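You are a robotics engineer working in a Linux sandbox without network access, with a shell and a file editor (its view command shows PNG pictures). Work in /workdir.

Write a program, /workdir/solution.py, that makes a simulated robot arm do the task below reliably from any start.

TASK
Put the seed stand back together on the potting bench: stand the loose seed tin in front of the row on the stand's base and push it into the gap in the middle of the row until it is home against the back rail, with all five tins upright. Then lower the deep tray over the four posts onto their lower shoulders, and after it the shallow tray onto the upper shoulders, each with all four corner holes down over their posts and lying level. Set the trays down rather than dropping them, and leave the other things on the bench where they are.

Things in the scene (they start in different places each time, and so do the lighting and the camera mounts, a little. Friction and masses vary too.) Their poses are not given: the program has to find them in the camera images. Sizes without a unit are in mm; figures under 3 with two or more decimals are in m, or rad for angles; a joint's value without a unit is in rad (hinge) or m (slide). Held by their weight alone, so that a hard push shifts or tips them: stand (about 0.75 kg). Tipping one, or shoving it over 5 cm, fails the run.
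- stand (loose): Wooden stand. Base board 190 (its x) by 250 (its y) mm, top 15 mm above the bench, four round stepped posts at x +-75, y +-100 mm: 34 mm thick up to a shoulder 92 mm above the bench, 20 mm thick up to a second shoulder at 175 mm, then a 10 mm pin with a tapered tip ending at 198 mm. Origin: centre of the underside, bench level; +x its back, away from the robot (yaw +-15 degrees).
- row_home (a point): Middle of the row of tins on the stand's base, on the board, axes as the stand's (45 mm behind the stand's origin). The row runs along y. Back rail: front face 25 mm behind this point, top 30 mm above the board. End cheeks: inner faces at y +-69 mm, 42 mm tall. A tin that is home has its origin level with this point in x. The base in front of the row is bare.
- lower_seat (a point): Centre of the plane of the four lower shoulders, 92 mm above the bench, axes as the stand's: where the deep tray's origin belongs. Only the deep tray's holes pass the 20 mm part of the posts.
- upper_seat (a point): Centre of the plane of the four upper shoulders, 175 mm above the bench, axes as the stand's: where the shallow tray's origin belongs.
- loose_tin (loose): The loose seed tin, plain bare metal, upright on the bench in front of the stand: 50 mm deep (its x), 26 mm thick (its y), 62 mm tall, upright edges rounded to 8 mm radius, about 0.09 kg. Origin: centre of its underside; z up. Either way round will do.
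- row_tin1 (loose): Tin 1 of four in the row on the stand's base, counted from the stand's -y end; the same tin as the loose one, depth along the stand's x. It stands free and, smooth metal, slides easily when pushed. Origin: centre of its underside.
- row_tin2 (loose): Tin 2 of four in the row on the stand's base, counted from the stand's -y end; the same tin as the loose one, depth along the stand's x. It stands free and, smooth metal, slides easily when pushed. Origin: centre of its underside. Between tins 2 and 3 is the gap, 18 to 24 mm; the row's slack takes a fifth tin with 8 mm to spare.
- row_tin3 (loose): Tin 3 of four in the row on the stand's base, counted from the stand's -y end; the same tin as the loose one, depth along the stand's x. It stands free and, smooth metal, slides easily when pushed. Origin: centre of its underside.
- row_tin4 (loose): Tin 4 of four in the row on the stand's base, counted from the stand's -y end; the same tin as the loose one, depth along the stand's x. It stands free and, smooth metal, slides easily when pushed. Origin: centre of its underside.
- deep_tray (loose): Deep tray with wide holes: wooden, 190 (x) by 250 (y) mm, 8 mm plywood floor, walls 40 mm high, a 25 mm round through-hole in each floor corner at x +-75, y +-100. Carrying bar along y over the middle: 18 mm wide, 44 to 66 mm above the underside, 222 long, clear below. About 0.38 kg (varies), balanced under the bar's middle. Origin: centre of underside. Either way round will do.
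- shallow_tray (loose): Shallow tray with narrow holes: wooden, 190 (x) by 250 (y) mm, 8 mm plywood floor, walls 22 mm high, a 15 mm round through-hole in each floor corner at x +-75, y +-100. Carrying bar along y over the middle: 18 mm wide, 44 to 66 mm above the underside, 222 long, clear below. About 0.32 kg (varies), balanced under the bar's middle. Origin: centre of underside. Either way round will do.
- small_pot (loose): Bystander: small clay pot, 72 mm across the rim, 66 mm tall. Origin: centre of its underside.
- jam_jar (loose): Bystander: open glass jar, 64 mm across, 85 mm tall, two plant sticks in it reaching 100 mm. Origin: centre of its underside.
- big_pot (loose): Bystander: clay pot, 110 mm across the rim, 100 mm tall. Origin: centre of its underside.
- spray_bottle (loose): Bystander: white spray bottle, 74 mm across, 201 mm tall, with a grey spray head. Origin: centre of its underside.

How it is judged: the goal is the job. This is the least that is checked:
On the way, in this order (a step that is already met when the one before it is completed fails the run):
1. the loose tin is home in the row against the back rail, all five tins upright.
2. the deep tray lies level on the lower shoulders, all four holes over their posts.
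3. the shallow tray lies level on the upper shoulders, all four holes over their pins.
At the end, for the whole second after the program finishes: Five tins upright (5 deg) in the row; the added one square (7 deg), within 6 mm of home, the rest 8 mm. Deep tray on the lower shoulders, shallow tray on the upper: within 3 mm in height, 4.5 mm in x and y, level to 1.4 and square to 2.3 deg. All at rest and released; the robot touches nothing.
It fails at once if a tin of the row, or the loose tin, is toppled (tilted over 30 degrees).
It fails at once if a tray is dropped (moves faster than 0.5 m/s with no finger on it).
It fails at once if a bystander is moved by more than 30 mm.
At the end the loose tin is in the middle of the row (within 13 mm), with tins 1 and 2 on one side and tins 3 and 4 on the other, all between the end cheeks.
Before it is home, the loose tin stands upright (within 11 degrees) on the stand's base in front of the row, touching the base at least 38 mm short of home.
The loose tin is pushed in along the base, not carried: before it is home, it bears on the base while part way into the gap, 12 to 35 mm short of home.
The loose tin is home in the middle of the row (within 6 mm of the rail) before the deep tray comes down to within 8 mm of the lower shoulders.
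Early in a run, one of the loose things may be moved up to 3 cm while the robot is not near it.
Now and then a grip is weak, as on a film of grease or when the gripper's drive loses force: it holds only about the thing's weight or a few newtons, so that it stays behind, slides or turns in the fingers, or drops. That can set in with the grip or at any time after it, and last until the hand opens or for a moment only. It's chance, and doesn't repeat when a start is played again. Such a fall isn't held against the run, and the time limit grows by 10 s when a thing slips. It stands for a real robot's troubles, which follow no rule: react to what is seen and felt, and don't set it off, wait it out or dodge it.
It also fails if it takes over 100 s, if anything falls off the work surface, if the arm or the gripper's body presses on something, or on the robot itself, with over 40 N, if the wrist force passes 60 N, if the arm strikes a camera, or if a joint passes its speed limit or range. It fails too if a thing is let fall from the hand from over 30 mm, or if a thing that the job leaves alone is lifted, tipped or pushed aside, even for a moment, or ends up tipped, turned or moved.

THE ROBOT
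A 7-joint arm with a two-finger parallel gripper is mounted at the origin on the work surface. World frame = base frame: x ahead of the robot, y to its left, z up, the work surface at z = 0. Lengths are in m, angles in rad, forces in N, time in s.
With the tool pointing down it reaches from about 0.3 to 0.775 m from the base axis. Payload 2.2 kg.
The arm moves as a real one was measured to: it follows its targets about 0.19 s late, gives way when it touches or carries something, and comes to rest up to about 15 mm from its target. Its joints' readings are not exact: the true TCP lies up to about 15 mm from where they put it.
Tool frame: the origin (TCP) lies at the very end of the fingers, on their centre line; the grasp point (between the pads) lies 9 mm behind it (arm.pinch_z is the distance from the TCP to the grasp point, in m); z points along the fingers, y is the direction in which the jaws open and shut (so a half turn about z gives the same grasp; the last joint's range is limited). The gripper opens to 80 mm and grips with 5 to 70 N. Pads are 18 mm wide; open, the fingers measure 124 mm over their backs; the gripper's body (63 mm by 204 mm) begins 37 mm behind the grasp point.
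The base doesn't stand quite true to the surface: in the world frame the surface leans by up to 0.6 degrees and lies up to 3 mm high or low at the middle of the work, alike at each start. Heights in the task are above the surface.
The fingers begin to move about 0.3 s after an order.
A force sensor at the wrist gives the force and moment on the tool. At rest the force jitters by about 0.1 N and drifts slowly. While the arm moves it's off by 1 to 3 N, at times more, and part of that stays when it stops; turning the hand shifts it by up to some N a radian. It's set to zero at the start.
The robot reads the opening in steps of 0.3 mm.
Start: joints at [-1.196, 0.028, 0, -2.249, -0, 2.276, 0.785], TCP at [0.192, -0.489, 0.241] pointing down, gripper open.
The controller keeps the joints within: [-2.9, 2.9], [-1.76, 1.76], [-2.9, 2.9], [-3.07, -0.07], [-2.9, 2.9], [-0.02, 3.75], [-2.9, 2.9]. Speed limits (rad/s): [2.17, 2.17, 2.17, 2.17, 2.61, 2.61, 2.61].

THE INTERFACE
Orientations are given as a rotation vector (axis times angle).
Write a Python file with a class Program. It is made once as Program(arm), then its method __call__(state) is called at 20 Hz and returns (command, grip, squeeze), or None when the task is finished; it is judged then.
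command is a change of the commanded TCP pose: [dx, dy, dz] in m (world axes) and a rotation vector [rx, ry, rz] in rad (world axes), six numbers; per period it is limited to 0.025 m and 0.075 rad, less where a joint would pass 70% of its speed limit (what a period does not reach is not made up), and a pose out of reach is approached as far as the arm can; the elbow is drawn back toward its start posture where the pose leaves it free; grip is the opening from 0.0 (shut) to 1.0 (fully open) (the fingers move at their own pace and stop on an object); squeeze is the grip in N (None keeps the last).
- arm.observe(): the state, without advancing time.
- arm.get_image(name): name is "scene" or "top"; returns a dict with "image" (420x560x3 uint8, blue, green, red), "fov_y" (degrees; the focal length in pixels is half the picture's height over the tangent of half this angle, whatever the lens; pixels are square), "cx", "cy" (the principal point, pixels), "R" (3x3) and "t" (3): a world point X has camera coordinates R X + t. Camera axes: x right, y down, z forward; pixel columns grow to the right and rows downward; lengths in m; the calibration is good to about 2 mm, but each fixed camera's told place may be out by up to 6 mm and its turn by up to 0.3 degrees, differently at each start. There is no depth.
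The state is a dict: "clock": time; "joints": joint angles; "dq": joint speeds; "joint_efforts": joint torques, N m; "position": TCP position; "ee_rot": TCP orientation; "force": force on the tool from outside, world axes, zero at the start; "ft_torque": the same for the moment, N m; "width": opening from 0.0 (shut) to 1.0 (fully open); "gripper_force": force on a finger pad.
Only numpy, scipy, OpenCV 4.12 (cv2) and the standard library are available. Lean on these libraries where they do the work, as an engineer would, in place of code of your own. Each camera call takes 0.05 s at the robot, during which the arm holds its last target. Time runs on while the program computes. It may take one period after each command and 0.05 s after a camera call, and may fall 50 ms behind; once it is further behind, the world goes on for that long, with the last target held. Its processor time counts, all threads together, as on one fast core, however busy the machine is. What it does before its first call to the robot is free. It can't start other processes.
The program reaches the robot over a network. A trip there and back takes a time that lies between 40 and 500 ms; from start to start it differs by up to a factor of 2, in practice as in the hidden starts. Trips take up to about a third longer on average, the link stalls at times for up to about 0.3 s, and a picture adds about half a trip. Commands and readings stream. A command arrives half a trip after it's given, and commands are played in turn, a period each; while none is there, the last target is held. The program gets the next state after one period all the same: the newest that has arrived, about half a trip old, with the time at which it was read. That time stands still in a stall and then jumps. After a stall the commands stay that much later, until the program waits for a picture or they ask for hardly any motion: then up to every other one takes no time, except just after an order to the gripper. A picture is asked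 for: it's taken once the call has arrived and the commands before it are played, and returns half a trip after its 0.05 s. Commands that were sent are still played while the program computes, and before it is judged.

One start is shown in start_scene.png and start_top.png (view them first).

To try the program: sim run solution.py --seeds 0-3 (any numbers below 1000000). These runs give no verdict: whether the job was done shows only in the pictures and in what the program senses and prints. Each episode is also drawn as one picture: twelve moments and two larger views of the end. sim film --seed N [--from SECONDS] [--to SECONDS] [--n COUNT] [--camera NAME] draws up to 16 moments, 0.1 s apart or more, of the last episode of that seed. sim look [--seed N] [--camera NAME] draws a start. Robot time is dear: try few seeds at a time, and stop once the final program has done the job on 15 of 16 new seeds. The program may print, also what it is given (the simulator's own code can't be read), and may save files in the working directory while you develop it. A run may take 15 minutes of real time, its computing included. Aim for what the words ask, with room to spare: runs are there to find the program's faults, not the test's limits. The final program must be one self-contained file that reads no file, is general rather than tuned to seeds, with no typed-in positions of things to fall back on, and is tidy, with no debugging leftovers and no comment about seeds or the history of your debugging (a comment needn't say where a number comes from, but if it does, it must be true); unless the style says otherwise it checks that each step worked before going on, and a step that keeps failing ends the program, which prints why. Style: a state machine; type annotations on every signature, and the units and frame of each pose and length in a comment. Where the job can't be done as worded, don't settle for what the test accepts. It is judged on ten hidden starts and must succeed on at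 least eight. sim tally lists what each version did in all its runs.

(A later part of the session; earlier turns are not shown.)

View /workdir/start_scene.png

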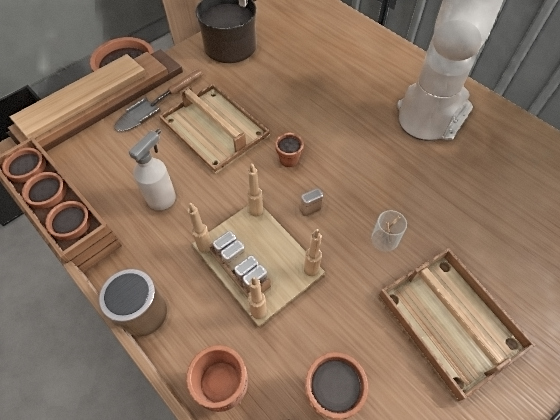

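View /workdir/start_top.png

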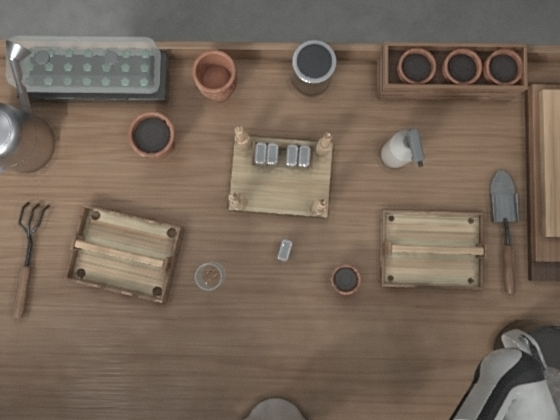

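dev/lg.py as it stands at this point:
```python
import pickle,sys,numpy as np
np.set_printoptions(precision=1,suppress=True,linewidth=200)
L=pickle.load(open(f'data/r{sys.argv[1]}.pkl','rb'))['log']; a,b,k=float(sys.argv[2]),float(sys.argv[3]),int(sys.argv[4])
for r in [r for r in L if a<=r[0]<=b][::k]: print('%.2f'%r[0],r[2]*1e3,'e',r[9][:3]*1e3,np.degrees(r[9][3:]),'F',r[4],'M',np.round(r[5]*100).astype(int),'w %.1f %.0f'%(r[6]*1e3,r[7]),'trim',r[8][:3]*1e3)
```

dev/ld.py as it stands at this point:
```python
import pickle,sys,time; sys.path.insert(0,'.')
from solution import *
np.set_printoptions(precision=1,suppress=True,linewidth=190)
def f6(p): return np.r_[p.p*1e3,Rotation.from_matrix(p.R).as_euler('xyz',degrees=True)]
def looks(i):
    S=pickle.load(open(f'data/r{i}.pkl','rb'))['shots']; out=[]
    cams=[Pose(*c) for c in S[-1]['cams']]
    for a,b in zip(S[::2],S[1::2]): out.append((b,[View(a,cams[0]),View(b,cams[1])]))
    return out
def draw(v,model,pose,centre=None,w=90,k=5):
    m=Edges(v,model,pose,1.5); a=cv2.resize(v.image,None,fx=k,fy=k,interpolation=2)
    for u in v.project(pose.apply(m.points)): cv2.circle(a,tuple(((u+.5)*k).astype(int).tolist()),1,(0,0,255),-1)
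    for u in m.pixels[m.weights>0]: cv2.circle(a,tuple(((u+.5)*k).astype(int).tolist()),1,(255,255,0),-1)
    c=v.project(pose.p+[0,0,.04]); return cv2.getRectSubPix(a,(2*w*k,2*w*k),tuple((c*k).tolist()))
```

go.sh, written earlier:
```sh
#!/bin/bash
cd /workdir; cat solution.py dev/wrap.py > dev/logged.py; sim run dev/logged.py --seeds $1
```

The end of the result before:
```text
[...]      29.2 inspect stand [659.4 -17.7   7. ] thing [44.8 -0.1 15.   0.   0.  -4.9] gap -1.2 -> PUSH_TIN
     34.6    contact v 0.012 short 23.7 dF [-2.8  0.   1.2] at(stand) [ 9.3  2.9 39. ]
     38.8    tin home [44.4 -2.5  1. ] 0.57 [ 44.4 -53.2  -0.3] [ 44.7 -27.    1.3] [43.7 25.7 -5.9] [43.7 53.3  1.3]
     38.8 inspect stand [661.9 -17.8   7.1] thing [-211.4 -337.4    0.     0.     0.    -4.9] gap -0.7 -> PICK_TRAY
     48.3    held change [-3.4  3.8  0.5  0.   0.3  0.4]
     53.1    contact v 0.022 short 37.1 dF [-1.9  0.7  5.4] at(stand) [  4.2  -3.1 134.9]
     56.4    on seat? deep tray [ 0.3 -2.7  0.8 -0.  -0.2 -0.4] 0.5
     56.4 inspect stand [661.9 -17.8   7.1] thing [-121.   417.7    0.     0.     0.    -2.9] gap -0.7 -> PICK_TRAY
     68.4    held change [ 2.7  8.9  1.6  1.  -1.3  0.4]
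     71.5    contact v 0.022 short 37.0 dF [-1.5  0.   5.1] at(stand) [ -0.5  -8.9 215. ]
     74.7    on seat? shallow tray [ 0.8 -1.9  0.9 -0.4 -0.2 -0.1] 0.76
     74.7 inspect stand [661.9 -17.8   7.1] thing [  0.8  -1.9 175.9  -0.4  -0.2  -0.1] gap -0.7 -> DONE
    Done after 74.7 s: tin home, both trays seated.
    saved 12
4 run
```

```bash
cd /workdir; sim tally; for a in "13 8.6 9.9" "13 42.8 44.4" "9 9.0 10.2"; do echo "-- $a"; python3 dev/lg.py $a 1 | sed 's/e \[.*\] F/F/; s/trim.*//' | awk 'NR%2==1'; done; echo; python3 dev/lg.py 12 25.2 27.4 3 | sed 's/trim.*//'
```

```bash
cd /workdir; cat > dev/t16.py <<'E'
from ld import *
ims=[]
for i in (11,12):
    s,V=[x for x in looks(i) if x[0]['state']=='inspect'][-2]; S=Pose(*s['stand']); m=partial(tray_model,DEEP)
    r=locate(V,m,S.at_height(.092),.006,.03,ANY_WAY); ims.append(np.hstack([draw(v,m,r.pose,w=80) for v in V]))
cv2.imwrite('pics/a.png',np.vstack(ims))
E
python3 dev/t16.py
```

View /workdir/pics/a.png

```text
version 1, dev/cap.py: 12 runs, on seeds 0-11; peak wrist force 0 N, highest fall 0 mm, largest shift of a thing to be left alone 0 mm
version 2, dev/exp1.py: 1 runs, on seeds 0; peak wrist force 3 N, highest fall 0 mm, largest shift of a thing to be left alone 0 mm
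version 3, dev/exp2.py: 1 runs, on seeds 1; peak wrist force 6 N, highest fall 0 mm, largest shift of a thing to be left alone 0 mm
version 4, dev/touch.py: 2 runs, on seeds 2-3; peak wrist force 10 N, highest fall 0 mm, largest shift of a thing to be left alone 0 mm
version 5, dev/logged.py: 1 runs, on seeds 0; peak wrist force 6 N, highest fall 0 mm, largest shift of a thing to be left alone 0 mm
version 6, dev/logged.py: 2 runs, on seeds 1-2; peak wrist force 6 N, highest fall 0 mm, largest shift of a thing to be left alone 0 mm
version 7, dev/logged.py: 3 runs, on seeds 3-5; peak wrist force 8 N, highest fall 0 mm, largest shift of a thing to be left alone 0 mm
version 8, dev/logged.py: 4 runs, on seeds 3-6; peak wrist force 6 N, highest fall 0 mm, largest shift of a thing to be left alone 0 mm
version 9, dev/logged.py: 4 runs, on seeds 6-9; peak wrist force 8 N, highest fall 0 mm, largest shift of a thing to be left alone 0 mm
The program as it stands hasn't run.
-- 13 8.6 9.9
8.96 [416.9 -65.3  42.8] F [-0.7 -1.2  0.4] M [-9 -7 -6] w 52.8 0 
9.05 [417.  -65.3  42.9] F [-1.2 -1.   1.1] M [-5  7 -5] w 49.5 30 
9.16 [417.  -65.3  42.9] F [-1.1 -1.1  0.5] M [-5  7 -4] w 49.5 30 
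9.26 [417.  -65.3  42.9] F [-0.9 -1.  -0.4] M [-6 -1 -5] w 49.5 8 
9.36 [417.1 -65.3  43.5] F [-0.7 -1.4 -1.2] M [-6  0 -5] w 49.5 7 
9.46 [417.5 -65.5  44.5] F [-0.9 -1.4 -0.2] M [-7 -2 -5] w 49.5 7 
9.56 [417.4 -65.5  44.5] F [-1.  -1.6  0. ] M [-6  2 -6] w 49.5 7 
9.66 [417.4 -65.5  44.5] F [-0.9 -1.4 -0.1] M [-7  6 -5] w 49.5 7 
9.76 [417.5 -65.5  44.5] F [-0.9 -1.3  0.1] M [-5  5 -5] w 49.5 7 
9.86 [417.4 -65.5  44.5] F [-0.9 -1.2 -0.1] M [-4  5 -7] w 49.5 7 
-- 13 42.8 44.4
43.09 [480.9 359.2  40.8] F [-0.6 -1.5  0.1] M [-7  1 -6] w 35.2 0 
43.19 [481.  359.2  40.8] F [ 1.9 -0.9 -2.5] M [ -1 -60  -6] w 25.1 3 
43.29 [481.  359.1  40.8] F [ 0.2 -1.4 -1.3] M [ -9 -35  -2] w 17.3 65 
43.39 [480.9 359.1  40.8] F [-0.1 -1.3 -0.7] M [ -8 -32  -4] w 17.3 65 
43.49 [480.9 359.2  40.8] F [-0.1 -1.2 -1.8] M [  3 -25   0] w 17.9 19 
43.59 [481.2 359.5  41.8] F [-1.3 -1.6 -2.5] M [-11   0  -3] w 17.9 17 
43.59 [481.2 359.5  41.8] F [-1.3 -1.6 -2.5] M [-11   0  -3] w 17.9 17 
43.79 [482.8 360.1  46.4] F [-2.1 -0.8  1.5] M [ 6 11 -6] w 17.9 17 
43.89 [482.9 360.   46.4] F [-2.  -0.8  1.6] M [ 3  8 -6] w 17.9 17 
43.99 [482.9 360.   46.3] F [-1.7 -0.8  1.6] M [ 5  9 -6] w 17.9 17 
44.09 [482.9 360.   46.3] F [-1.8 -0.9  1.4] M [ 5  8 -6] w 17.9 17 
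44.19 [482.9 360.   46.3] F [-1.8 -1.3  0.9] M [-3  6 -5] w 17.9 17 
44.29 [482.9 360.   46.3] F [-1.7 -1.2  0. ] M [ 1  3 -4] w 17.9 17 
44.39 [482.9 360.   46.3] F [-1.7 -0.8  0.2] M [ 2  4 -6] w 17.9 17 
-- 9 9.0 10.2
9.26 [417.  -65.4  42.5] F [-0.8 -1.3  0.2] M [-8 -6 -7] w 52.8 0 
9.36 [417.1 -65.4  42.5] F [-1.2 -1.4  0.7] M [-6  7 -5] w 49.5 30 
9.46 [417.1 -65.4  42.5] F [-1.3 -1.2  0.8] M [-6  8 -5] w 49.5 30 
9.56 [417.1 -65.4  42.6] F [-0.9 -1.5 -0.2] M [-7 -1 -5] w 49.5 12 
9.66 [417.1 -65.5  43.1] F [-0.7 -1.2 -1.5] M [-7  2 -5] w 49.5 12 
9.76 [417.3 -65.6  43.9] F [-1.3 -1.2 -1. ] M [-7  8 -5] w 49.5 12 
9.86 [417.3 -65.6  43.8] F [-0.8 -1.1 -1.1] M [-7  1 -6] w 49.5 12 
9.96 [417.2 -65.6  43.7] F [-1.3 -1.1 -1.2] M [-7  3 -6] w 49.5 12 
10.06 [417.1 -65.6  43.4] F [-1.1 -1.2 -1.1] M [-6  3 -5] w 49.5 12 
10.16 [417.  -65.7  43.3] F [-0.9 -1.1 -0.9] M [-7  2 -5] w 49.5 12 

25.23 [640.1 -21.7  38.1] e [ 9.6  1.1 -0.1] [-0.1 -0.  -0. ] F [-1.9  0.3 -0.4] M [-10  60  -1] w 0.5 0 
25.38 [644.2 -21.2  38.2] e [ 9.6  1.2 -0.2] [-0. -0. -0.] F [-1.7  0.5 -0.1] M [-10  60   0] w 0.5 0 
25.52 [648.4 -20.7  38.2] e [ 9.7  1.2 -0.2] [-0.1 -0.   0. ] F [-1.4 -0.  -0.1] M [-9 59 -1] w 0.5 0 
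25.68 [652.5 -20.1  38.2] e [ 8.1  1.  -0.2] [-0.1 -0.   0. ] F [-1.3 -0.1  0.1] M [-11  59  -1] w 0.5 0 
25.82 [656.4 -19.5  38.2] e [ 5.9  0.6 -0.2] [-0.1  0.   0. ] F [-1.7  0.4 -0.3] M [-10  57  -2] w 0.5 0 
25.98 [659.5 -19.2  38. ] e [4.7 0.5 0. ] [-0.   0.  -0.1] F [-1.5  0.3 -0.3] M [-10  57  -1] w 0.5 0 
26.12 [661.9 -19.   37.8] e [4.1 0.6 0.2] [-0.   0.  -0.1] F [-1.1  0.1 -0.2] M [-10  56  -2] w 0.5 0 
26.27 [662.6 -18.7  37.7] e [5.2 0.6 0.3] [ 0.   0.  -0.1] F [-1.6  0.1 -0.3] M [-12  59  -2] w 0.5 0 
26.43 [663.4 -18.3  37.7] e [6.1 0.3 0.3] [ 0.  -0.  -0.1] F [-1.5  0.  -0.2] M [-12  58  -3] w 0.5 0 
26.57 [664.5 -17.7  37.6] e [6.8 0.1 0.4] [ 0.  -0.1 -0.1] F [-2.5 -0.5  0.1] M [-21  75  -5] w 0.5 1 
26.73 [665.5 -17.7  37.5] e [7.6 0.3 0.5] [ 0.  -0.2 -0.1] F [-3.3 -0.5  0.1] M [-20  86  -4] w 0.5 1 
26.88 [666.7 -17.8  37.6] e [ 2.1 -0.2  1.7] [ 0.  -0.3 -0.1] F [-3.7  0.2  0.5] M [-18  96  -3] w 0.5 1 
27.02 [668.1 -17.9  37.6] e [-16.8  -2.2   6.2] [-0.  -0.2 -0. ] F [-4.4 -0.   0.6] M [-16 102  -1] w 0.5 1 
27.18 [668.  -18.   37.5] e [-44.   -5.6  14.1] [-0.1  0.8  0. ] F [-1.   0.2 -0.4] M [-9 49 -3] w 0.5 0 
27.32 [660.7 -19.5  36.5] e [-70.3  -8.6  25.6] [-0.2  3.1  0.2] F [-0.6  0.4 -0.2] M [-8 44 -1] w 0.5 0
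```

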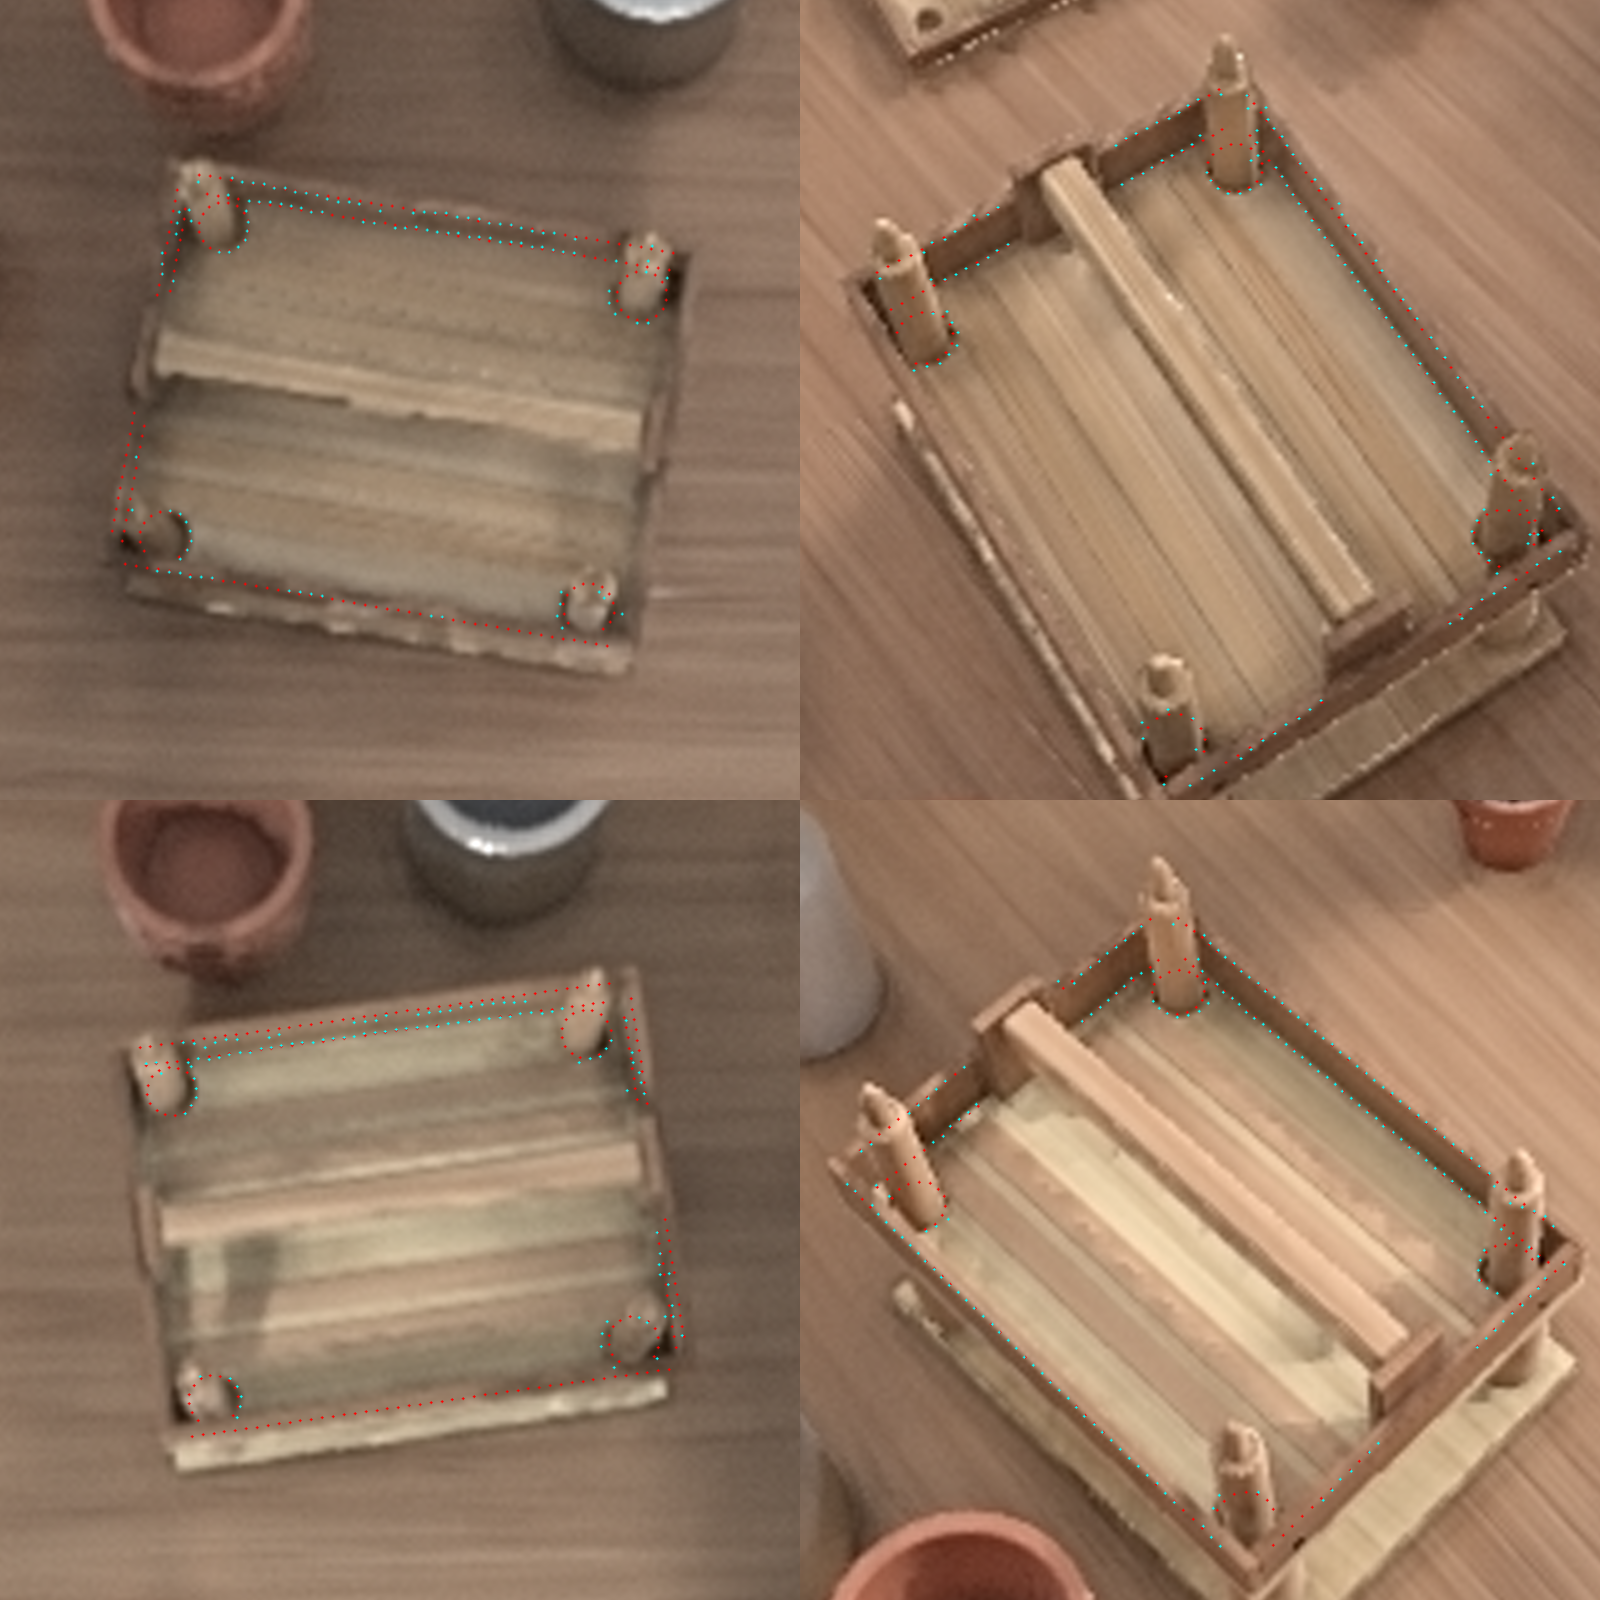

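```bash
cd /workdir && cat -n solution.py | sed -n 1,520p
```

```bash
cd /workdir && cat -n solution.py | sed -n 520,1100p
```

```bash
cd /workdir && cat dev/go.sh dev/wrap.py dev/ld.py dev/lg.py; ls dev data; sim tally
```

```text
     1	"""Put the seed stand together: tin into the row, then the deep and the shallow tray.
     2	
     3	Units are m, rad, s and N throughout; picture coordinates are in pixels.  Frames:
     4	  arm    the world frame as the arm's readings give it.
     5	  bench  the frame the cameras measure in: nearly the world frame, with z = 0 on the bench.
     6	         The small shift between the two is measured by looking at the hand.
     7	  stand, tray, tin, tool: as in the task description.
     8	
     9	The hand always has its jaws along the x axis of what it handles, so that its long body
    10	passes between the stand's posts and the tin can be carried low.
    11	"""
    12	from __future__ import annotations
    13	
    14	from collections import Counter, deque
    15	from dataclasses import dataclass
    16	from enum import Enum, auto
    17	from functools import partial
    18	from itertools import product
    19	from typing import Any, Callable, Generator, Iterable, Iterator, Sequence
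    20	
    21	import cv2
    22	import numpy as np
    23	from scipy.optimize import least_squares
    24	from scipy.spatial.transform import Rotation
    25	
    26	cv2.setNumThreads(1)  # processor time is charged for all threads together
    27	
    28	Array = np.ndarray
    29	Steps = Generator[None, None, Any]  # yields once per control period
    30	
    31	
    32	# ---------------------------------------------------------------- geometry
    33	
    34	@dataclass(frozen=True)
    35	class Pose:
    36	    """Position p (m) and rotation matrix R of one frame in another."""
    37	
    38	    p: Array
    39	    R: Array
    40	
    41	    def __matmul__(self, other: Pose) -> Pose:
    42	        return Pose(self.p + self.R @ other.p, self.R @ other.R)
    43	
    44	    def inv(self) -> Pose:
    45	        return Pose(-self.R.T @ self.p, self.R.T)
    46	
    47	    def apply(self, points: Array) -> Array:
    48	        return points @ self.R.T + self.p
    49	
    50	    def shifted(self, shift: Array) -> Pose:
    51	        """Moved by shift (m, parent axes)."""
    52	        return Pose(self.p + shift, self.R)
    53	
    54	    def nudged(self, twist: Array) -> Pose:
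    55	        """Moved by twist[:3] (m) and turned in place by twist[3:] (rad), parent axes."""
    56	        return Pose(self.p + twist[:3], cv2.Rodrigues(twist[3:])[0] @ self.R)
    57	
    58	    def twist_to(self, other: Pose) -> Array:
    59	        """The twist that nudges this pose onto the other."""
    60	        return np.r_[other.p - self.p, Rotation.from_matrix(other.R @ self.R.T).as_rotvec()]
    61	
    62	    def at_height(self, z: float) -> Pose:
    63	        return Pose(np.r_[self.p[:2], z], self.R)
    64	
    65	    @property
    66	    def yaw(self) -> float:
    67	        return float(np.arctan2(self.R[1, 0], self.R[0, 0]))
    68	
    69	    @property
    70	    def tilt(self) -> float:
    71	        return float(np.arccos(min(1.0, abs(self.R[2, 2]))))
    72	
    73	
    74	def place(x: float = 0.0, y: float = 0.0, z: float = 0.0,
    75	          yaw: float = 0.0, pitch: float = 0.0) -> Pose:
    76	    """A pose from coordinates (m) and angles about z, then y (rad)."""
    77	    return Pose(np.array([x, y, z]), Rotation.from_euler("ZY", [yaw, pitch]).as_matrix())
    78	
    79	
    80	def facing_ahead(pose: Pose) -> Pose:
    81	    """Of a two-way symmetric thing's two poses, the one with its x axis pointing ahead."""
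    82	    return pose if pose.R[0, 0] >= 0 else pose @ place(yaw=np.pi)
    83	
    84	
    85	UP = np.array([0.0, 0.0, 1.0])
    86	
    87	# Stand frame, m.
    88	BOARD_HALF = (0.095, 0.125)  # also the trays' half size
    89	BOARD_TOP = 0.015
    90	POSTS = np.array([[x, y, 0.0] for x in (-0.075, 0.075) for y in (-0.1, 0.1)])  # also the holes
    91	UPPER_SHOULDER = 0.175
    92	PIN_TOP = 0.198
    93	HOME_X = 0.045
    94	ROW_Y = (-0.054, -0.023, 0.023, 0.054)  # where the search for each tin of the row starts
    95	STAGE_X = -0.036  # where the tin is stood: leaves room for a finger between it and the row
    96	PORCH_X = -0.212  # with the TCP here the whole hand is in front of the posts
    97	
    98	# Tin frame, m.
    99	TIN_HALF = (0.025, 0.013)
   100	TIN_CORNER = 0.008
   101	TIN_TOP = 0.062
   102	TIN_GRIP_Z = 0.043
   103	TIN_WEIGHT = 0.9  # N
   104	
   105	# Tray frame, m.
   106	FLOOR_TOP = 0.008
   107	WALL = 0.0057  # wall thickness as it shows in the pictures
   108	BAR_WIDTH = 0.018
   109	TRAY_GRIP_Z = 0.043
   110	
   111	# The jam jar, m.
   112	JAR_RADIUS = 0.032
   113	JAR_TOP = 0.085
   114	
   115	# Tool frame, m.
   116	WINDOW = np.array([0.0, 0.058, -0.152])  # dark window on the wrist housing, measured in pictures
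   117	HAND_HALF = np.array([0.034, 0.105])  # outline of the gripper's body
   118	FULL_OPENING = 0.080
   119	
   120	# The tool pointing down, jaws along x, in the frame of the thing it handles.
   121	JAWS_ALONG_X = Pose(np.zeros(3), Rotation.from_euler("xz", [np.pi, np.pi / 2]).as_matrix())
   122	PUSH_PITCH = -0.35  # rad: the hand leans back so that the fingertips lead
   123	PUSH_LEAD = 0.012  # m by which the shut, leaning fingertips reach ahead of the TCP
   124	PUSH_Z = 0.038  # m, TCP above the bench: below the tin's middle
   125	
   126	# As the arm reaches out, its fingertips veer to the left of what is known (m per m, measured):
   127	PUSH_VEER = 0.025  # by the readings alone
   128	CARRY_VEER = 0.015  # with the wrist sighted at both ends
   129	
   130	# Bench frame, m.
   131	LOOKOUT_X = 0.31  # with the TCP here the arm hides nothing of the job from either camera
   132	LOOKOUT_Z = 0.15
   133	TIN_CARRY_Z = 0.028  # tin's underside: just over the board
   134	TRAY_CARRY_Z = 0.232  # tray's underside: over the pins and the tallest bystander
   135	
   136	
   137	@dataclass(frozen=True)
   138	class Tray:
   139	    name: str
   140	    wall_top: float  # m, tray frame
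   141	    hole_radius: float  # m
   142	    seat_z: float  # m, stand frame
   143	    weight: float  # N
   144	
   145	
   146	DEEP = Tray("deep tray", 0.040, 0.0125, 0.092, 3.7)
   147	SHALLOW = Tray("shallow tray", 0.022, 0.0075, UPPER_SHOULDER, 3.1)
   148	
   149	
   150	# ---------------------------------------------------------------- edge models
   151	# A model maps the camera's position (m, the thing's frame) to the edge samples it can see.
   152	# A sample is a row: point (3), tangent (3), direction in which the channel falls (3), channel.
   153	
   154	PALE, METAL, LIGHT = range(3)  # picture channels: pale wood, bare metal, brightness
   155	Model = Callable[[Array], Array]
   156	
   157	
   158	def line(middle: Array, tangent: Array, half: float, falling: Array, channel: int,
   159	         spacing: float = 0.005) -> Array:
   160	    count = int(2 * half / spacing)
   161	    along = ((np.arange(count) + 0.5) / count * 2 - 1) * half
   162	    return np.c_[middle + np.outer(along, tangent),
   163	                 np.tile(np.r_[tangent, falling, channel], (count, 1))]
   164	
   165	
   166	def arc(centre: Array, radius: float, angles: Array, outward: float, channel: int) -> Array:
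   167	    """Samples on a level circle; the channel falls outward (1) or inward (-1)."""
   168	    radial = np.c_[np.cos(angles), np.sin(angles), np.zeros_like(angles)]
   169	    return np.c_[centre + radius * radial, np.cross(UP, radial), outward * radial,
   170	                 np.full(len(angles), channel)]
   171	
   172	
   173	def sides(half: tuple[float, float]) -> Iterator[tuple[Array, Array, float, float]]:
   174	    """Normal, tangent, distance from the centre and half length of a rectangle's sides."""
   175	    for axis in (0, 1):
   176	        for sign in (1, -1):
   177	            yield sign * np.eye(3)[axis], np.eye(3)[1 - axis], half[axis], half[1 - axis]
   178	
   179	
   180	def box(x: float, y: float, half_x: float, half_y: float, bottom: float, top: float) -> Array:
   181	    return np.array([[x - half_x, y - half_y, bottom], [x + half_x, y + half_y, top]])
   182	
   183	
   184	def unhidden(samples: Array, eye: Array, boxes: Sequence[Array]) -> Array:
   185	    """The samples whose line of sight to the eye passes none of the boxes."""
   186	    points = samples[:, None, None, :3]
   187	    hits = (np.array(boxes) - points) / (eye - points + 1e-9)
   188	    enter, leave = hits.min(axis=2).max(axis=2), hits.max(axis=2).min(axis=2)
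   189	    return samples[(np.maximum(enter, 0.002) >= leave).all(axis=1)]
   190	
   191	
   192	def stand_model(trays: Sequence[Tray], eye: Array) -> Array:
   193	    """Outline of the base board, with the given trays on their seats."""
   194	    samples = []
   195	    for normal, tangent, distance, half in sides(BOARD_HALF):
   196	        side_shows = (eye @ normal - distance) / eye[2] > 0.1
   197	        samples.append(line(normal * distance + BOARD_TOP * UP, tangent, half - 0.004, normal,
   198	                            LIGHT if side_shows else PALE))
   199	    boxes = [box(HOME_X + 0.004, 0, 0.03, 0.076, 0, 0.08)]
   200	    for x, y, _ in POSTS:
   201	        boxes += [box(x, y, 0.019, 0.019, 0, 0.096), box(x, y, 0.013, 0.013, 0, 0.2)]
   202	    boxes += [box(0, 0, 0.1, 0.13, tray.seat_z, tray.seat_z + 0.045) for tray in trays]
   203	    return unhidden(np.vstack(samples), eye, boxes)
   204	
   205	
   206	def tray_model(tray: Tray, eye: Array) -> Array:
   207	    """Holes, the walls' rims and the line where floor and wall meet."""
   208	    top = tray.wall_top
   209	    angles = np.linspace(0, 2 * np.pi, 16, endpoint=False)
   210	    holes = [arc(hole + FLOOR_TOP * UP, tray.hole_radius - 0.0007, angles, -1, LIGHT)
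   211	             for hole in POSTS]
   212	    walls = [box(s * 0.092, 0, 0.004, 0.125, 0, top + 0.002) for s in (1, -1)]
   213	    walls += [box(0, s * 0.122, 0.095, 0.004, 0, top + 0.002) for s in (1, -1)]
   214	    samples = [unhidden(np.vstack(holes), eye, walls)]
   215	    for normal, tangent, distance, half in sides(BOARD_HALF):
   216	        slope = (eye @ normal - distance) / eye[2]  # positive: the wall's outside shows
   217	        inner, outer, half = normal * (distance - WALL), normal * (distance - 0.0007), half - 0.012
   218	        if slope < -0.08:
   219	            samples.append(line(inner + FLOOR_TOP * UP, tangent, half, normal, PALE))
   220	        if slope * top < -0.004:
   221	            samples.append(line(inner + top * UP, tangent, half, -normal, LIGHT))
   222	        if slope * top > 0.004:
   223	            samples.append(line(outer + top * UP, tangent, half, normal, LIGHT))
   224	    bar = [box(0, 0, 0.013, 0.125, 0.04, 0.07)]
   225	    bar += [box(0, s * 0.118, 0.022, 0.01, 0, 0.07) for s in (1, -1)]
   226	    return unhidden(np.vstack(samples), eye, bar)
   227	
   228	
   229	def lid_model(eye: Array) -> Array:
   230	    """Outline of a tin's lid, which shows whole from above."""
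   231	    samples = [line(normal * distance + TIN_TOP * UP, tangent, half - TIN_CORNER, normal, METAL,
   232	                    0.003) for normal, tangent, distance, half in sides(TIN_HALF)]
   233	    for quarter, signs in enumerate(((1, 1), (-1, 1), (-1, -1), (1, -1))):
   234	        centre = np.r_[np.multiply(signs, np.subtract(TIN_HALF, TIN_CORNER)), TIN_TOP]
   235	        samples.append(arc(centre, TIN_CORNER, (quarter + np.array([1, 3, 5]) / 6) * np.pi / 2,
   236	                           1, METAL))
   237	    return np.vstack(samples)
   238	
   239	
   240	# ---------------------------------------------------------------- vision
   241	
   242	GREY = 0.6  # greyness above which a pixel is not wood
   243	CELL = 0.004  # m, cell size of the plan below, which covers the arm's reach (bench frame)
   244	PLAN_X, PLAN_Y = np.meshgrid(np.arange(0.2, 0.8, CELL), np.arange(-0.58, 0.58, CELL),
   245	                             indexing="ij")
   246	LYING_FLAT = np.array([1.0, 1.0, 0.0, 0.0, 0.0, 1.0])  # spreads of a twist (m, rad); 0: fixed
   247	ANY_WAY = np.array([0.01, 0.01, 0.005, 0.03, 0.03, 0.05])
   248	SEEN, CLEARLY_SEEN = 0.42, 0.55  # qualities of a sighting
   249	BARE_STAND = 0.8  # quality that the stand reaches only with no tray on it
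   250	
   251	
   252	def sample(image: Array, pixels: Array) -> Array:
   253	    return cv2.remap(image, pixels.astype(np.float32), None, cv2.INTER_LINEAR,
   254	                     borderMode=cv2.BORDER_CONSTANT, borderValue=(np.nan,) * 4)
   255	
   256	
   257	class View:
   258	    """A picture, its camera's pose (bench frame) and colour channels relative to the bench's."""
   259	
   260	    def __init__(self, shot: dict[str, Any], pose: Pose | None) -> None:
   261	        self.image = shot["image"]
   262	        self.pose = pose or Pose(np.array(shot["t"]), np.array(shot["R"])).inv()
   263	        self.focal = len(self.image) / 2 / np.tan(np.radians(shot["fov_y"]) / 2)
   264	        self.centre = np.array([shot["cx"], shot["cy"]])
   265	        blue, green, red = cv2.split(cv2.GaussianBlur(self.image.astype(np.float32), (0, 0), 0.6))
   266	        green_share, blue_share = green / (red + 1), blue / (red + 1)
   267	        middle = np.s_[120:360:3, 120:440:3]
   268	        wood = blue_share[middle] < np.median(blue_share[middle]) + 0.1
   269	        bench_green, bench_blue, level = (np.median(plane[middle][wood])
   270	                                          for plane in (green_share, blue_share, red))
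   271	        self.paleness = (green_share - bench_green) / 0.12
   272	        self.greyness = (blue_share - bench_blue) / (1 - bench_blue)
   273	        self.channels = cv2.merge([(green - bench_green * red) / (0.12 * level),
   274	                                   (blue - bench_blue * red) / (0.35 * level),
   275	                                   (red + green) / level])
   276	
   277	    def project(self, points: Array, camera: Pose | None = None) -> Array:
   278	        """Pixels of points (m, bench frame)."""
   279	        camera = camera or self.pose
   280	        local = (points - camera.p) @ camera.R
   281	        return local[..., :2] / local[..., 2:] * self.focal + self.centre
   282	
   283	    def plan(self, image: Array, z: float) -> Array:
   284	        """The image laid out on the plan at height z (m, bench frame)."""
   285	        points = np.dstack([PLAN_X, PLAN_Y, np.full_like(PLAN_X, z)])
   286	        return np.nan_to_num(sample(image, self.project(points)))
   287	
   288	
   289	class Edges:
   290	    """The picture's strongest edge within reach (pixels) of each sample of a posed model."""
   291	
   292	    def __init__(self, view: View, model: Model, pose: Pose, reach: float) -> None:
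   293	        samples = model(pose.inv().apply(view.pose.p))
   294	        self.view, self.points = view, samples[:, :3]
   295	        pixels, ahead, falling = (view.project(pose.apply(self.points + 1e-3 * step))
   296	                                  for step in (0, samples[:, 3:6], samples[:, 6:9]))
   297	        normals = (ahead - pixels)[:, ::-1] * [1, -1]
   298	        normals *= np.sign(np.sum(normals * (falling - pixels), axis=1, keepdims=True))
   299	        self.normals = normals / (np.linalg.norm(normals, axis=1, keepdims=True) + 1e-12)
   300	
   301	        steps = np.arange(-reach - 1, reach + 1.25, 0.5)
   302	        across = pixels[:, None] + steps[:, None] * self.normals[:, None]
   303	        rows, channel = np.arange(len(samples)), samples[:, 9].astype(int)
   304	        profile = sample(view.channels, across)[rows, :, channel]
   305	        behind_arm = (channel != METAL)[:, None] & (sample(view.greyness, across) > GREY)
   306	        profile[behind_arm] = np.nan
   307	        fall = profile[:, :-2] - profile[:, 2:]
   308	        self.visible = np.isfinite(fall).all(axis=1)
   309	        self.steps, self.fall = steps[1:-1], np.nan_to_num(fall)
   310	
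   311	        peak = self.fall[:, 1:-1].argmax(axis=1) + 1
   312	        before, top, after = (self.fall[rows, peak + k] for k in (-1, 0, 1))
   313	        found = self.visible & (top > 0.1) & (top >= np.maximum(before, after))
   314	        between = 0.25 * (before - after) / np.minimum(before - 2 * top + after, -1e-6)
   315	        self.pixels = pixels + (self.steps[peak] + between * found)[:, None] * self.normals
   316	        self.weights = np.clip(top / 0.4, 0, 1) * found
   317	
   318	    def misfit(self, pose: Pose, camera: Pose | None = None) -> Array:
   319	        """Pixels from each edge found to its sample, with the thing at pose (bench frame)."""
   320	        pixels = self.view.project(pose.apply(self.points), camera)
   321	        return np.sum((pixels - self.pixels) * self.normals, axis=1)
   322	
   323	    def residuals(self, pose: Pose, scale: float, camera: Pose | None = None) -> Array:
   324	        """Weighted misfit, with outliers beyond scale (pixels) toned down."""
   325	        misfit = self.misfit(pose, camera)
   326	        return self.weights * np.sign(misfit) * scale * np.sqrt(np.log1p((misfit / scale) ** 2))
   327	
   328	
   329	@dataclass(frozen=True)
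   330	class Sighting:
   331	    pose: Pose  # bench frame
   332	    quality: float  # share of the visible samples that lie on an edge
   333	
   334	
   335	def best(sightings: Iterable[Sighting]) -> Sighting:
   336	    return max(sightings, key=lambda sighting: sighting.quality)
   337	
   338	
   339	def solve(residuals: Callable[[Array], Array], start: Array) -> Array:
   340	    return least_squares(residuals, start, method="lm", x_scale=0.01, xtol=1e-3, ftol=1e-3,
   341	                         max_nfev=20 * len(start)).x
   342	
   343	
   344	def sweep(views: Sequence[View], model: Model, guess: Pose, spans: Array,
   345	          counts: Sequence[int]) -> Pose:
   346	    """The best pose on a grid around the guess: counts[i] points over +- the twist spans[i]."""
   347	    grid = np.reshape(np.meshgrid(*(np.linspace(-1, 1, n) for n in counts)), (len(counts), -1))
   348	    score = np.zeros(grid.shape[1])
   349	    for view in views:
   350	        edges = Edges(view, model, guess, 14)
   351	        slopes = np.array([edges.misfit(guess.nudged(0.1 * span)) - edges.misfit(guess)
   352	                           for span in spans]).T / 0.1
   353	        index = np.rint((cv2.gemm(slopes, grid, 1, None, 0) - edges.steps[0]) * 2).astype(int)
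   354	        score += np.take_along_axis(np.tanh(edges.fall / 0.5),
   355	                                    index.clip(0, len(edges.steps) - 1), axis=1).sum(axis=0)
   356	    return guess.nudged(grid[:, score.argmax()] @ spans)
   357	
   358	
   359	def fit(views: Sequence[View], model: Model, guess: Pose, spread: Array = LYING_FLAT,
   360	        reaches: Sequence[float] = (2.5, 1.5)) -> Sighting:
   361	    """Refine a pose (bench frame) on the edges, within ever smaller reaches (pixels)."""
   362	    basis = np.eye(6)[spread > 0]
   363	    x = np.zeros(len(basis))
   364	    for reach in reaches:
   365	        found = [Edges(view, model, guess.nudged(x @ basis), reach) for view in views]
   366	
   367	        def residuals(x: Array) -> Array:
   368	            pose = guess.nudged(x @ basis)
   369	            return np.concatenate([edges.residuals(pose, reach / 3) for edges in found]
   370	                                  + [x / spread[spread > 0]])
   371	
   372	        x = solve(residuals, x)
   373	    pose = guess.nudged(x @ basis)
   374	    on_edge = sum(np.sum((abs(edges.misfit(pose)) < 0.7) & (edges.weights > 0)) for edges in found)
   375	    return Sighting(pose, on_edge / max(30, sum(edges.visible.sum() for edges in found)))
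   376	
   377	
   378	def locate(views: Sequence[View], model: Model, guess: Pose, span: float = 0.016,
   379	           turn: float = 0.07, spread: Array = LYING_FLAT) -> Sighting:
   380	    """Find a thing within span (m) and turn (rad) of the guess, at about the guessed height."""
   381	    spans, count = np.diag([span, span, 0, 0, 0, turn])[[0, 1, 5]], round(span / 0.001) + 1
   382	    return fit(views, model, sweep(views, model, guess, spans, (count, count, 9)), spread)
   383	
   384	
   385	def locate_askew(views: Sequence[View], model: Model, guesses: Sequence[Pose]) -> Sighting:
   386	    """Find a tray whose height and tilt are known only roughly, near one of the guesses."""
   387	    sightings = []
   388	    for lean, guess in product(((0, 0), (0.14, 0), (-0.14, 0), (0, 0.14), (0, -0.14)), guesses):
   389	        pose = guess.nudged(np.r_[0.0, 0.0, 0.0, lean, 0.0])
   390	        for size in (1.0, 0.4):
   391	            pose = locate(views[:1], model, pose, 0.02 * size, 0.16 * size).pose
   392	            sight_line = views[0].pose.p - pose.p
   393	            spans = np.diag([0, 0, 0, 0.2, 0.2, 0])[2:5]
   394	            spans[0, :3] = 0.04 * sight_line / sight_line[2]
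   395	            pose = sweep(views, model, pose, size * spans, (21, 13, 13))
   396	            pose = locate(views, model, pose, 0.006, 0.03, ANY_WAY).pose
   397	        sightings.append(fit(views, model, pose, ANY_WAY))
   398	        if sightings[-1].quality > CLEARLY_SEEN:
   399	            break
   400	    return best(sightings)
   401	
   402	
   403	def patch_kernel(x: float, half: tuple[float, float], yaw: float) -> Array:
   404	    """Plan filter: mean over a rectangle at x (m), turned by yaw, less the mean around it."""
   405	    ring = 0.014
   406	    size = int(np.hypot(abs(x) + half[0] + ring, half[1] + ring) / CELL) + 1
   407	    u, v = np.mgrid[-size:size + 1, -size:size + 1] * CELL
   408	    outside = np.maximum(abs(u * np.cos(yaw) + v * np.sin(yaw) - x) - half[0],
   409	                         abs(v * np.cos(yaw) - u * np.sin(yaw)) - half[1])
   410	    inner = np.clip(0.5 - outside / CELL, 0, 1)
   411	    around = np.clip(0.5 - (outside - ring) / CELL, 0, 1) - inner
   412	    return (inner / inner.sum() - around / around.sum()).astype(np.float32)
   413	
   414	
   415	def find_patches(patches: Sequence[tuple[Array, float, tuple[float, float]]], max_yaw: float,
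   416	                 count: int, apart: float) -> list[Pose]:
   417	    """Rough poses (bench frame) at which the patches (plan, x, half size) stand out most."""
   418	    yaws = np.arange(-max_yaw, max_yaw, 0.09)
   419	    scores = np.array([sum(cv2.filter2D(plan, -1, patch_kernel(x, half, yaw))
   420	                           for plan, x, half in patches) for yaw in yaws])
   421	    peaks, poses = scores.max(axis=0), []
   422	    for _ in range(count):
   423	        i, j = np.unravel_index(peaks.argmax(), peaks.shape)
   424	        x, y = PLAN_X[i, j], PLAN_Y[i, j]
   425	        poses.append(place(x, y, yaw=yaws[scores[:, i, j].argmax()]))
   426	        peaks[np.hypot(PLAN_X - x, PLAN_Y - y) < apart] = -np.inf
   427	    return poses
   428	
   429	
   430	def find_stand(views: Sequence[View]) -> Sighting:
   431	    """The bare stand: a pale board with a row of lids on it."""
   432	    top = views[0]
   433	    board = (top.plan(top.paleness.clip(0, 0.7), BOARD_TOP), 0.0, (0.09, 0.12))
   434	    row = (top.plan(top.greyness.clip(0, 1), BOARD_TOP + TIN_TOP), HOME_X, (0.025, 0.062))
   435	    return best(locate(views, partial(stand_model, ()), guess)
   436	                for guess in find_patches([board, row], 0.45, 2, 0.1))
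   437	
   438	
   439	def find_tray(views: Sequence[View], tray: Tray, stand: Pose) -> Sighting:
   440	    """A tray flat on the bench or, failing that, askew on the bench or on the stand's posts."""
   441	    top, model = views[0], partial(tray_model, tray)
   442	    floor = top.plan(top.paleness.clip(0, 0.7) * (top.greyness < GREY), FLOOR_TOP)
   443	    guesses = [guess for guess in find_patches([(floor, 0.0, (0.09, 0.12))], np.pi / 2, 4, 0.18)
   444	               if np.linalg.norm(guess.p - stand.p) > 0.12]
   445	    flat = best(locate(views, model, guess) for guess in guesses)
   446	    if flat.quality > CLEARLY_SEEN or len(views) < 2:
   447	        return flat
   448	    on_posts = [stand.at_height(z) for z in np.arange(PIN_TOP - 0.015, tray.seat_z, -0.06)]
   449	    leaning = [guess.at_height(0.025) for guess in guesses[:2]]
   450	    return best((flat, locate_askew(views, model, on_posts + leaning)))
   451	
   452	
   453	def find_jar(top: View, near: Array) -> Array:
   454	    """Place (m, bench frame) of the jar's glass rim, if it is anywhere close to the point."""
   455	    radius = np.hypot(*np.mgrid[-12:13, -12:13]) * CELL
   456	    rim = abs(radius - JAR_RADIUS + 0.002) < 0.004
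   457	    rest = (abs(radius - JAR_RADIUS) > 0.009) & (radius < JAR_RADIUS + 0.016)
   458	    kernel = (rim / rim.sum() - rest / rest.sum()).astype(np.float32)
   459	    score = cv2.filter2D(top.plan(top.greyness.clip(0, GREY), JAR_TOP), -1, kernel)
   460	    peak = np.argmax(score * (np.hypot(PLAN_X - near[0], PLAN_Y - near[1]) < 0.3))
   461	    return np.array([PLAN_X.flat[peak], PLAN_Y.flat[peak], JAR_TOP])
   462	
   463	
   464	def find_row(views: Sequence[View], stand: Pose, spread: float) -> list[Sighting]:
   465	    """The four tins of the row, looked for spread (m) further apart than with the gap open."""
   466	    return [locate(views, lid_model, stand @ place(HOME_X, y + np.sign(y) * spread, BOARD_TOP),
   467	                   0.008, 0.06) for y in ROW_Y]
   468	
   469	
   470	def find_tin(views: Sequence[View], stand: Pose) -> Sighting:
   471	    """The loose tin, upright: in or before the gap, elsewhere on the board, or on the bench."""
   472	    top = views[0]
   473	    metal = top.plan(top.greyness.clip(0, 1) * top.channels[..., LIGHT].clip(0, 1.5), TIN_TOP)
   474	    guesses = [stand @ place(x, 0, BOARD_TOP) for x in np.arange(HOME_X, STAGE_X - 0.01, -0.016)]
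   475	    for guess in find_patches([(metal, 0.0, TIN_HALF)], np.pi / 2, 5, 0.03):
   476	        x, y, _ = stand.inv().apply(guess.p)
   477	        if x < 0 and abs(y) < 0.25:
   478	            on_board = x > -BOARD_HALF[0] and abs(y) < BOARD_HALF[1]
   479	            guesses.append(guess.at_height(BOARD_TOP if on_board else 0.0))
   480	    return best(locate(views, lid_model, guess, 0.008, 0.1) for guess in guesses)
   481	
   482	
   483	def adjust_cameras(views: Sequence[View], models: Sequence[Model],
   484	                   poses: Sequence[Pose]) -> list[Pose]:
   485	    """Camera poses (bench frame) with which both see the things at one place on z = 0."""
   486	    found = [[Edges(view, model, locate([view], model, pose, 0.024, 0.02).pose, 1.5)
   487	              for model, pose in zip(models, poses)] for view in views]
   488	    spread = np.tile([0.004] * 3 + [0.005] * 3, 2)  # of the told camera poses, m and rad
   489	    basis = np.eye(6)[LYING_FLAT > 0]
   490	
   491	    def cameras(x: Array) -> list[Pose]:
   492	        return [view.pose.nudged(twist) for view, twist in zip(views, x[:12].reshape(2, 6))]
   493	
   494	    def residuals(scale: float, x: Array) -> Array:
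   495	        moved = [pose.nudged(twist) for pose, twist in zip(poses, x[12:].reshape(-1, 3) @ basis)]
   496	        return np.concatenate([edges.residuals(pose, scale, camera)
   497	                               for camera, seen in zip(cameras(x), found)
   498	                               for edges, pose in zip(seen, moved)] + [x[:12] / spread])
   499	
   500	    x = np.zeros(12 + 3 * len(poses))
   501	    for scale in (20.0, 0.5):
   502	        x = solve(partial(residuals, scale), x)
   503	    return cameras(x)
   504	
   505	
   506	def find_window(view: View, expected: Array) -> Array | None:
   507	    """Pixel of the dark window on the white wrist, near the point expected (m, bench frame)."""
   508	    reach = 0.025
   509	    pixel = view.project(expected)
   510	    scale = view.focal / np.linalg.norm(expected - view.pose.p)  # pixels per m
   511	    half = int((reach + 0.015) * scale)
   512	    (u0, v0), (u1, v1) = (np.maximum(pixel.astype(int) + k, 0) for k in (-half, half))
   513	    patch = view.image[v0:v1, u0:u1].min(axis=2).astype(np.float32)
   514	    if patch.size == 0:
   515	        return None
   516	    disc = cv2.getStructuringElement(cv2.MORPH_ELLIPSE, (int(0.016 * scale) | 1,) * 2)
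   517	    dark = 1 - patch / (cv2.morphologyEx(patch, cv2.MORPH_CLOSE, disc) + 1)
   518	    count, labels = cv2.connectedComponents((dark > 0.3).astype(np.uint8))
   519	    spots = []
   520	    for label in range(1, count):
```

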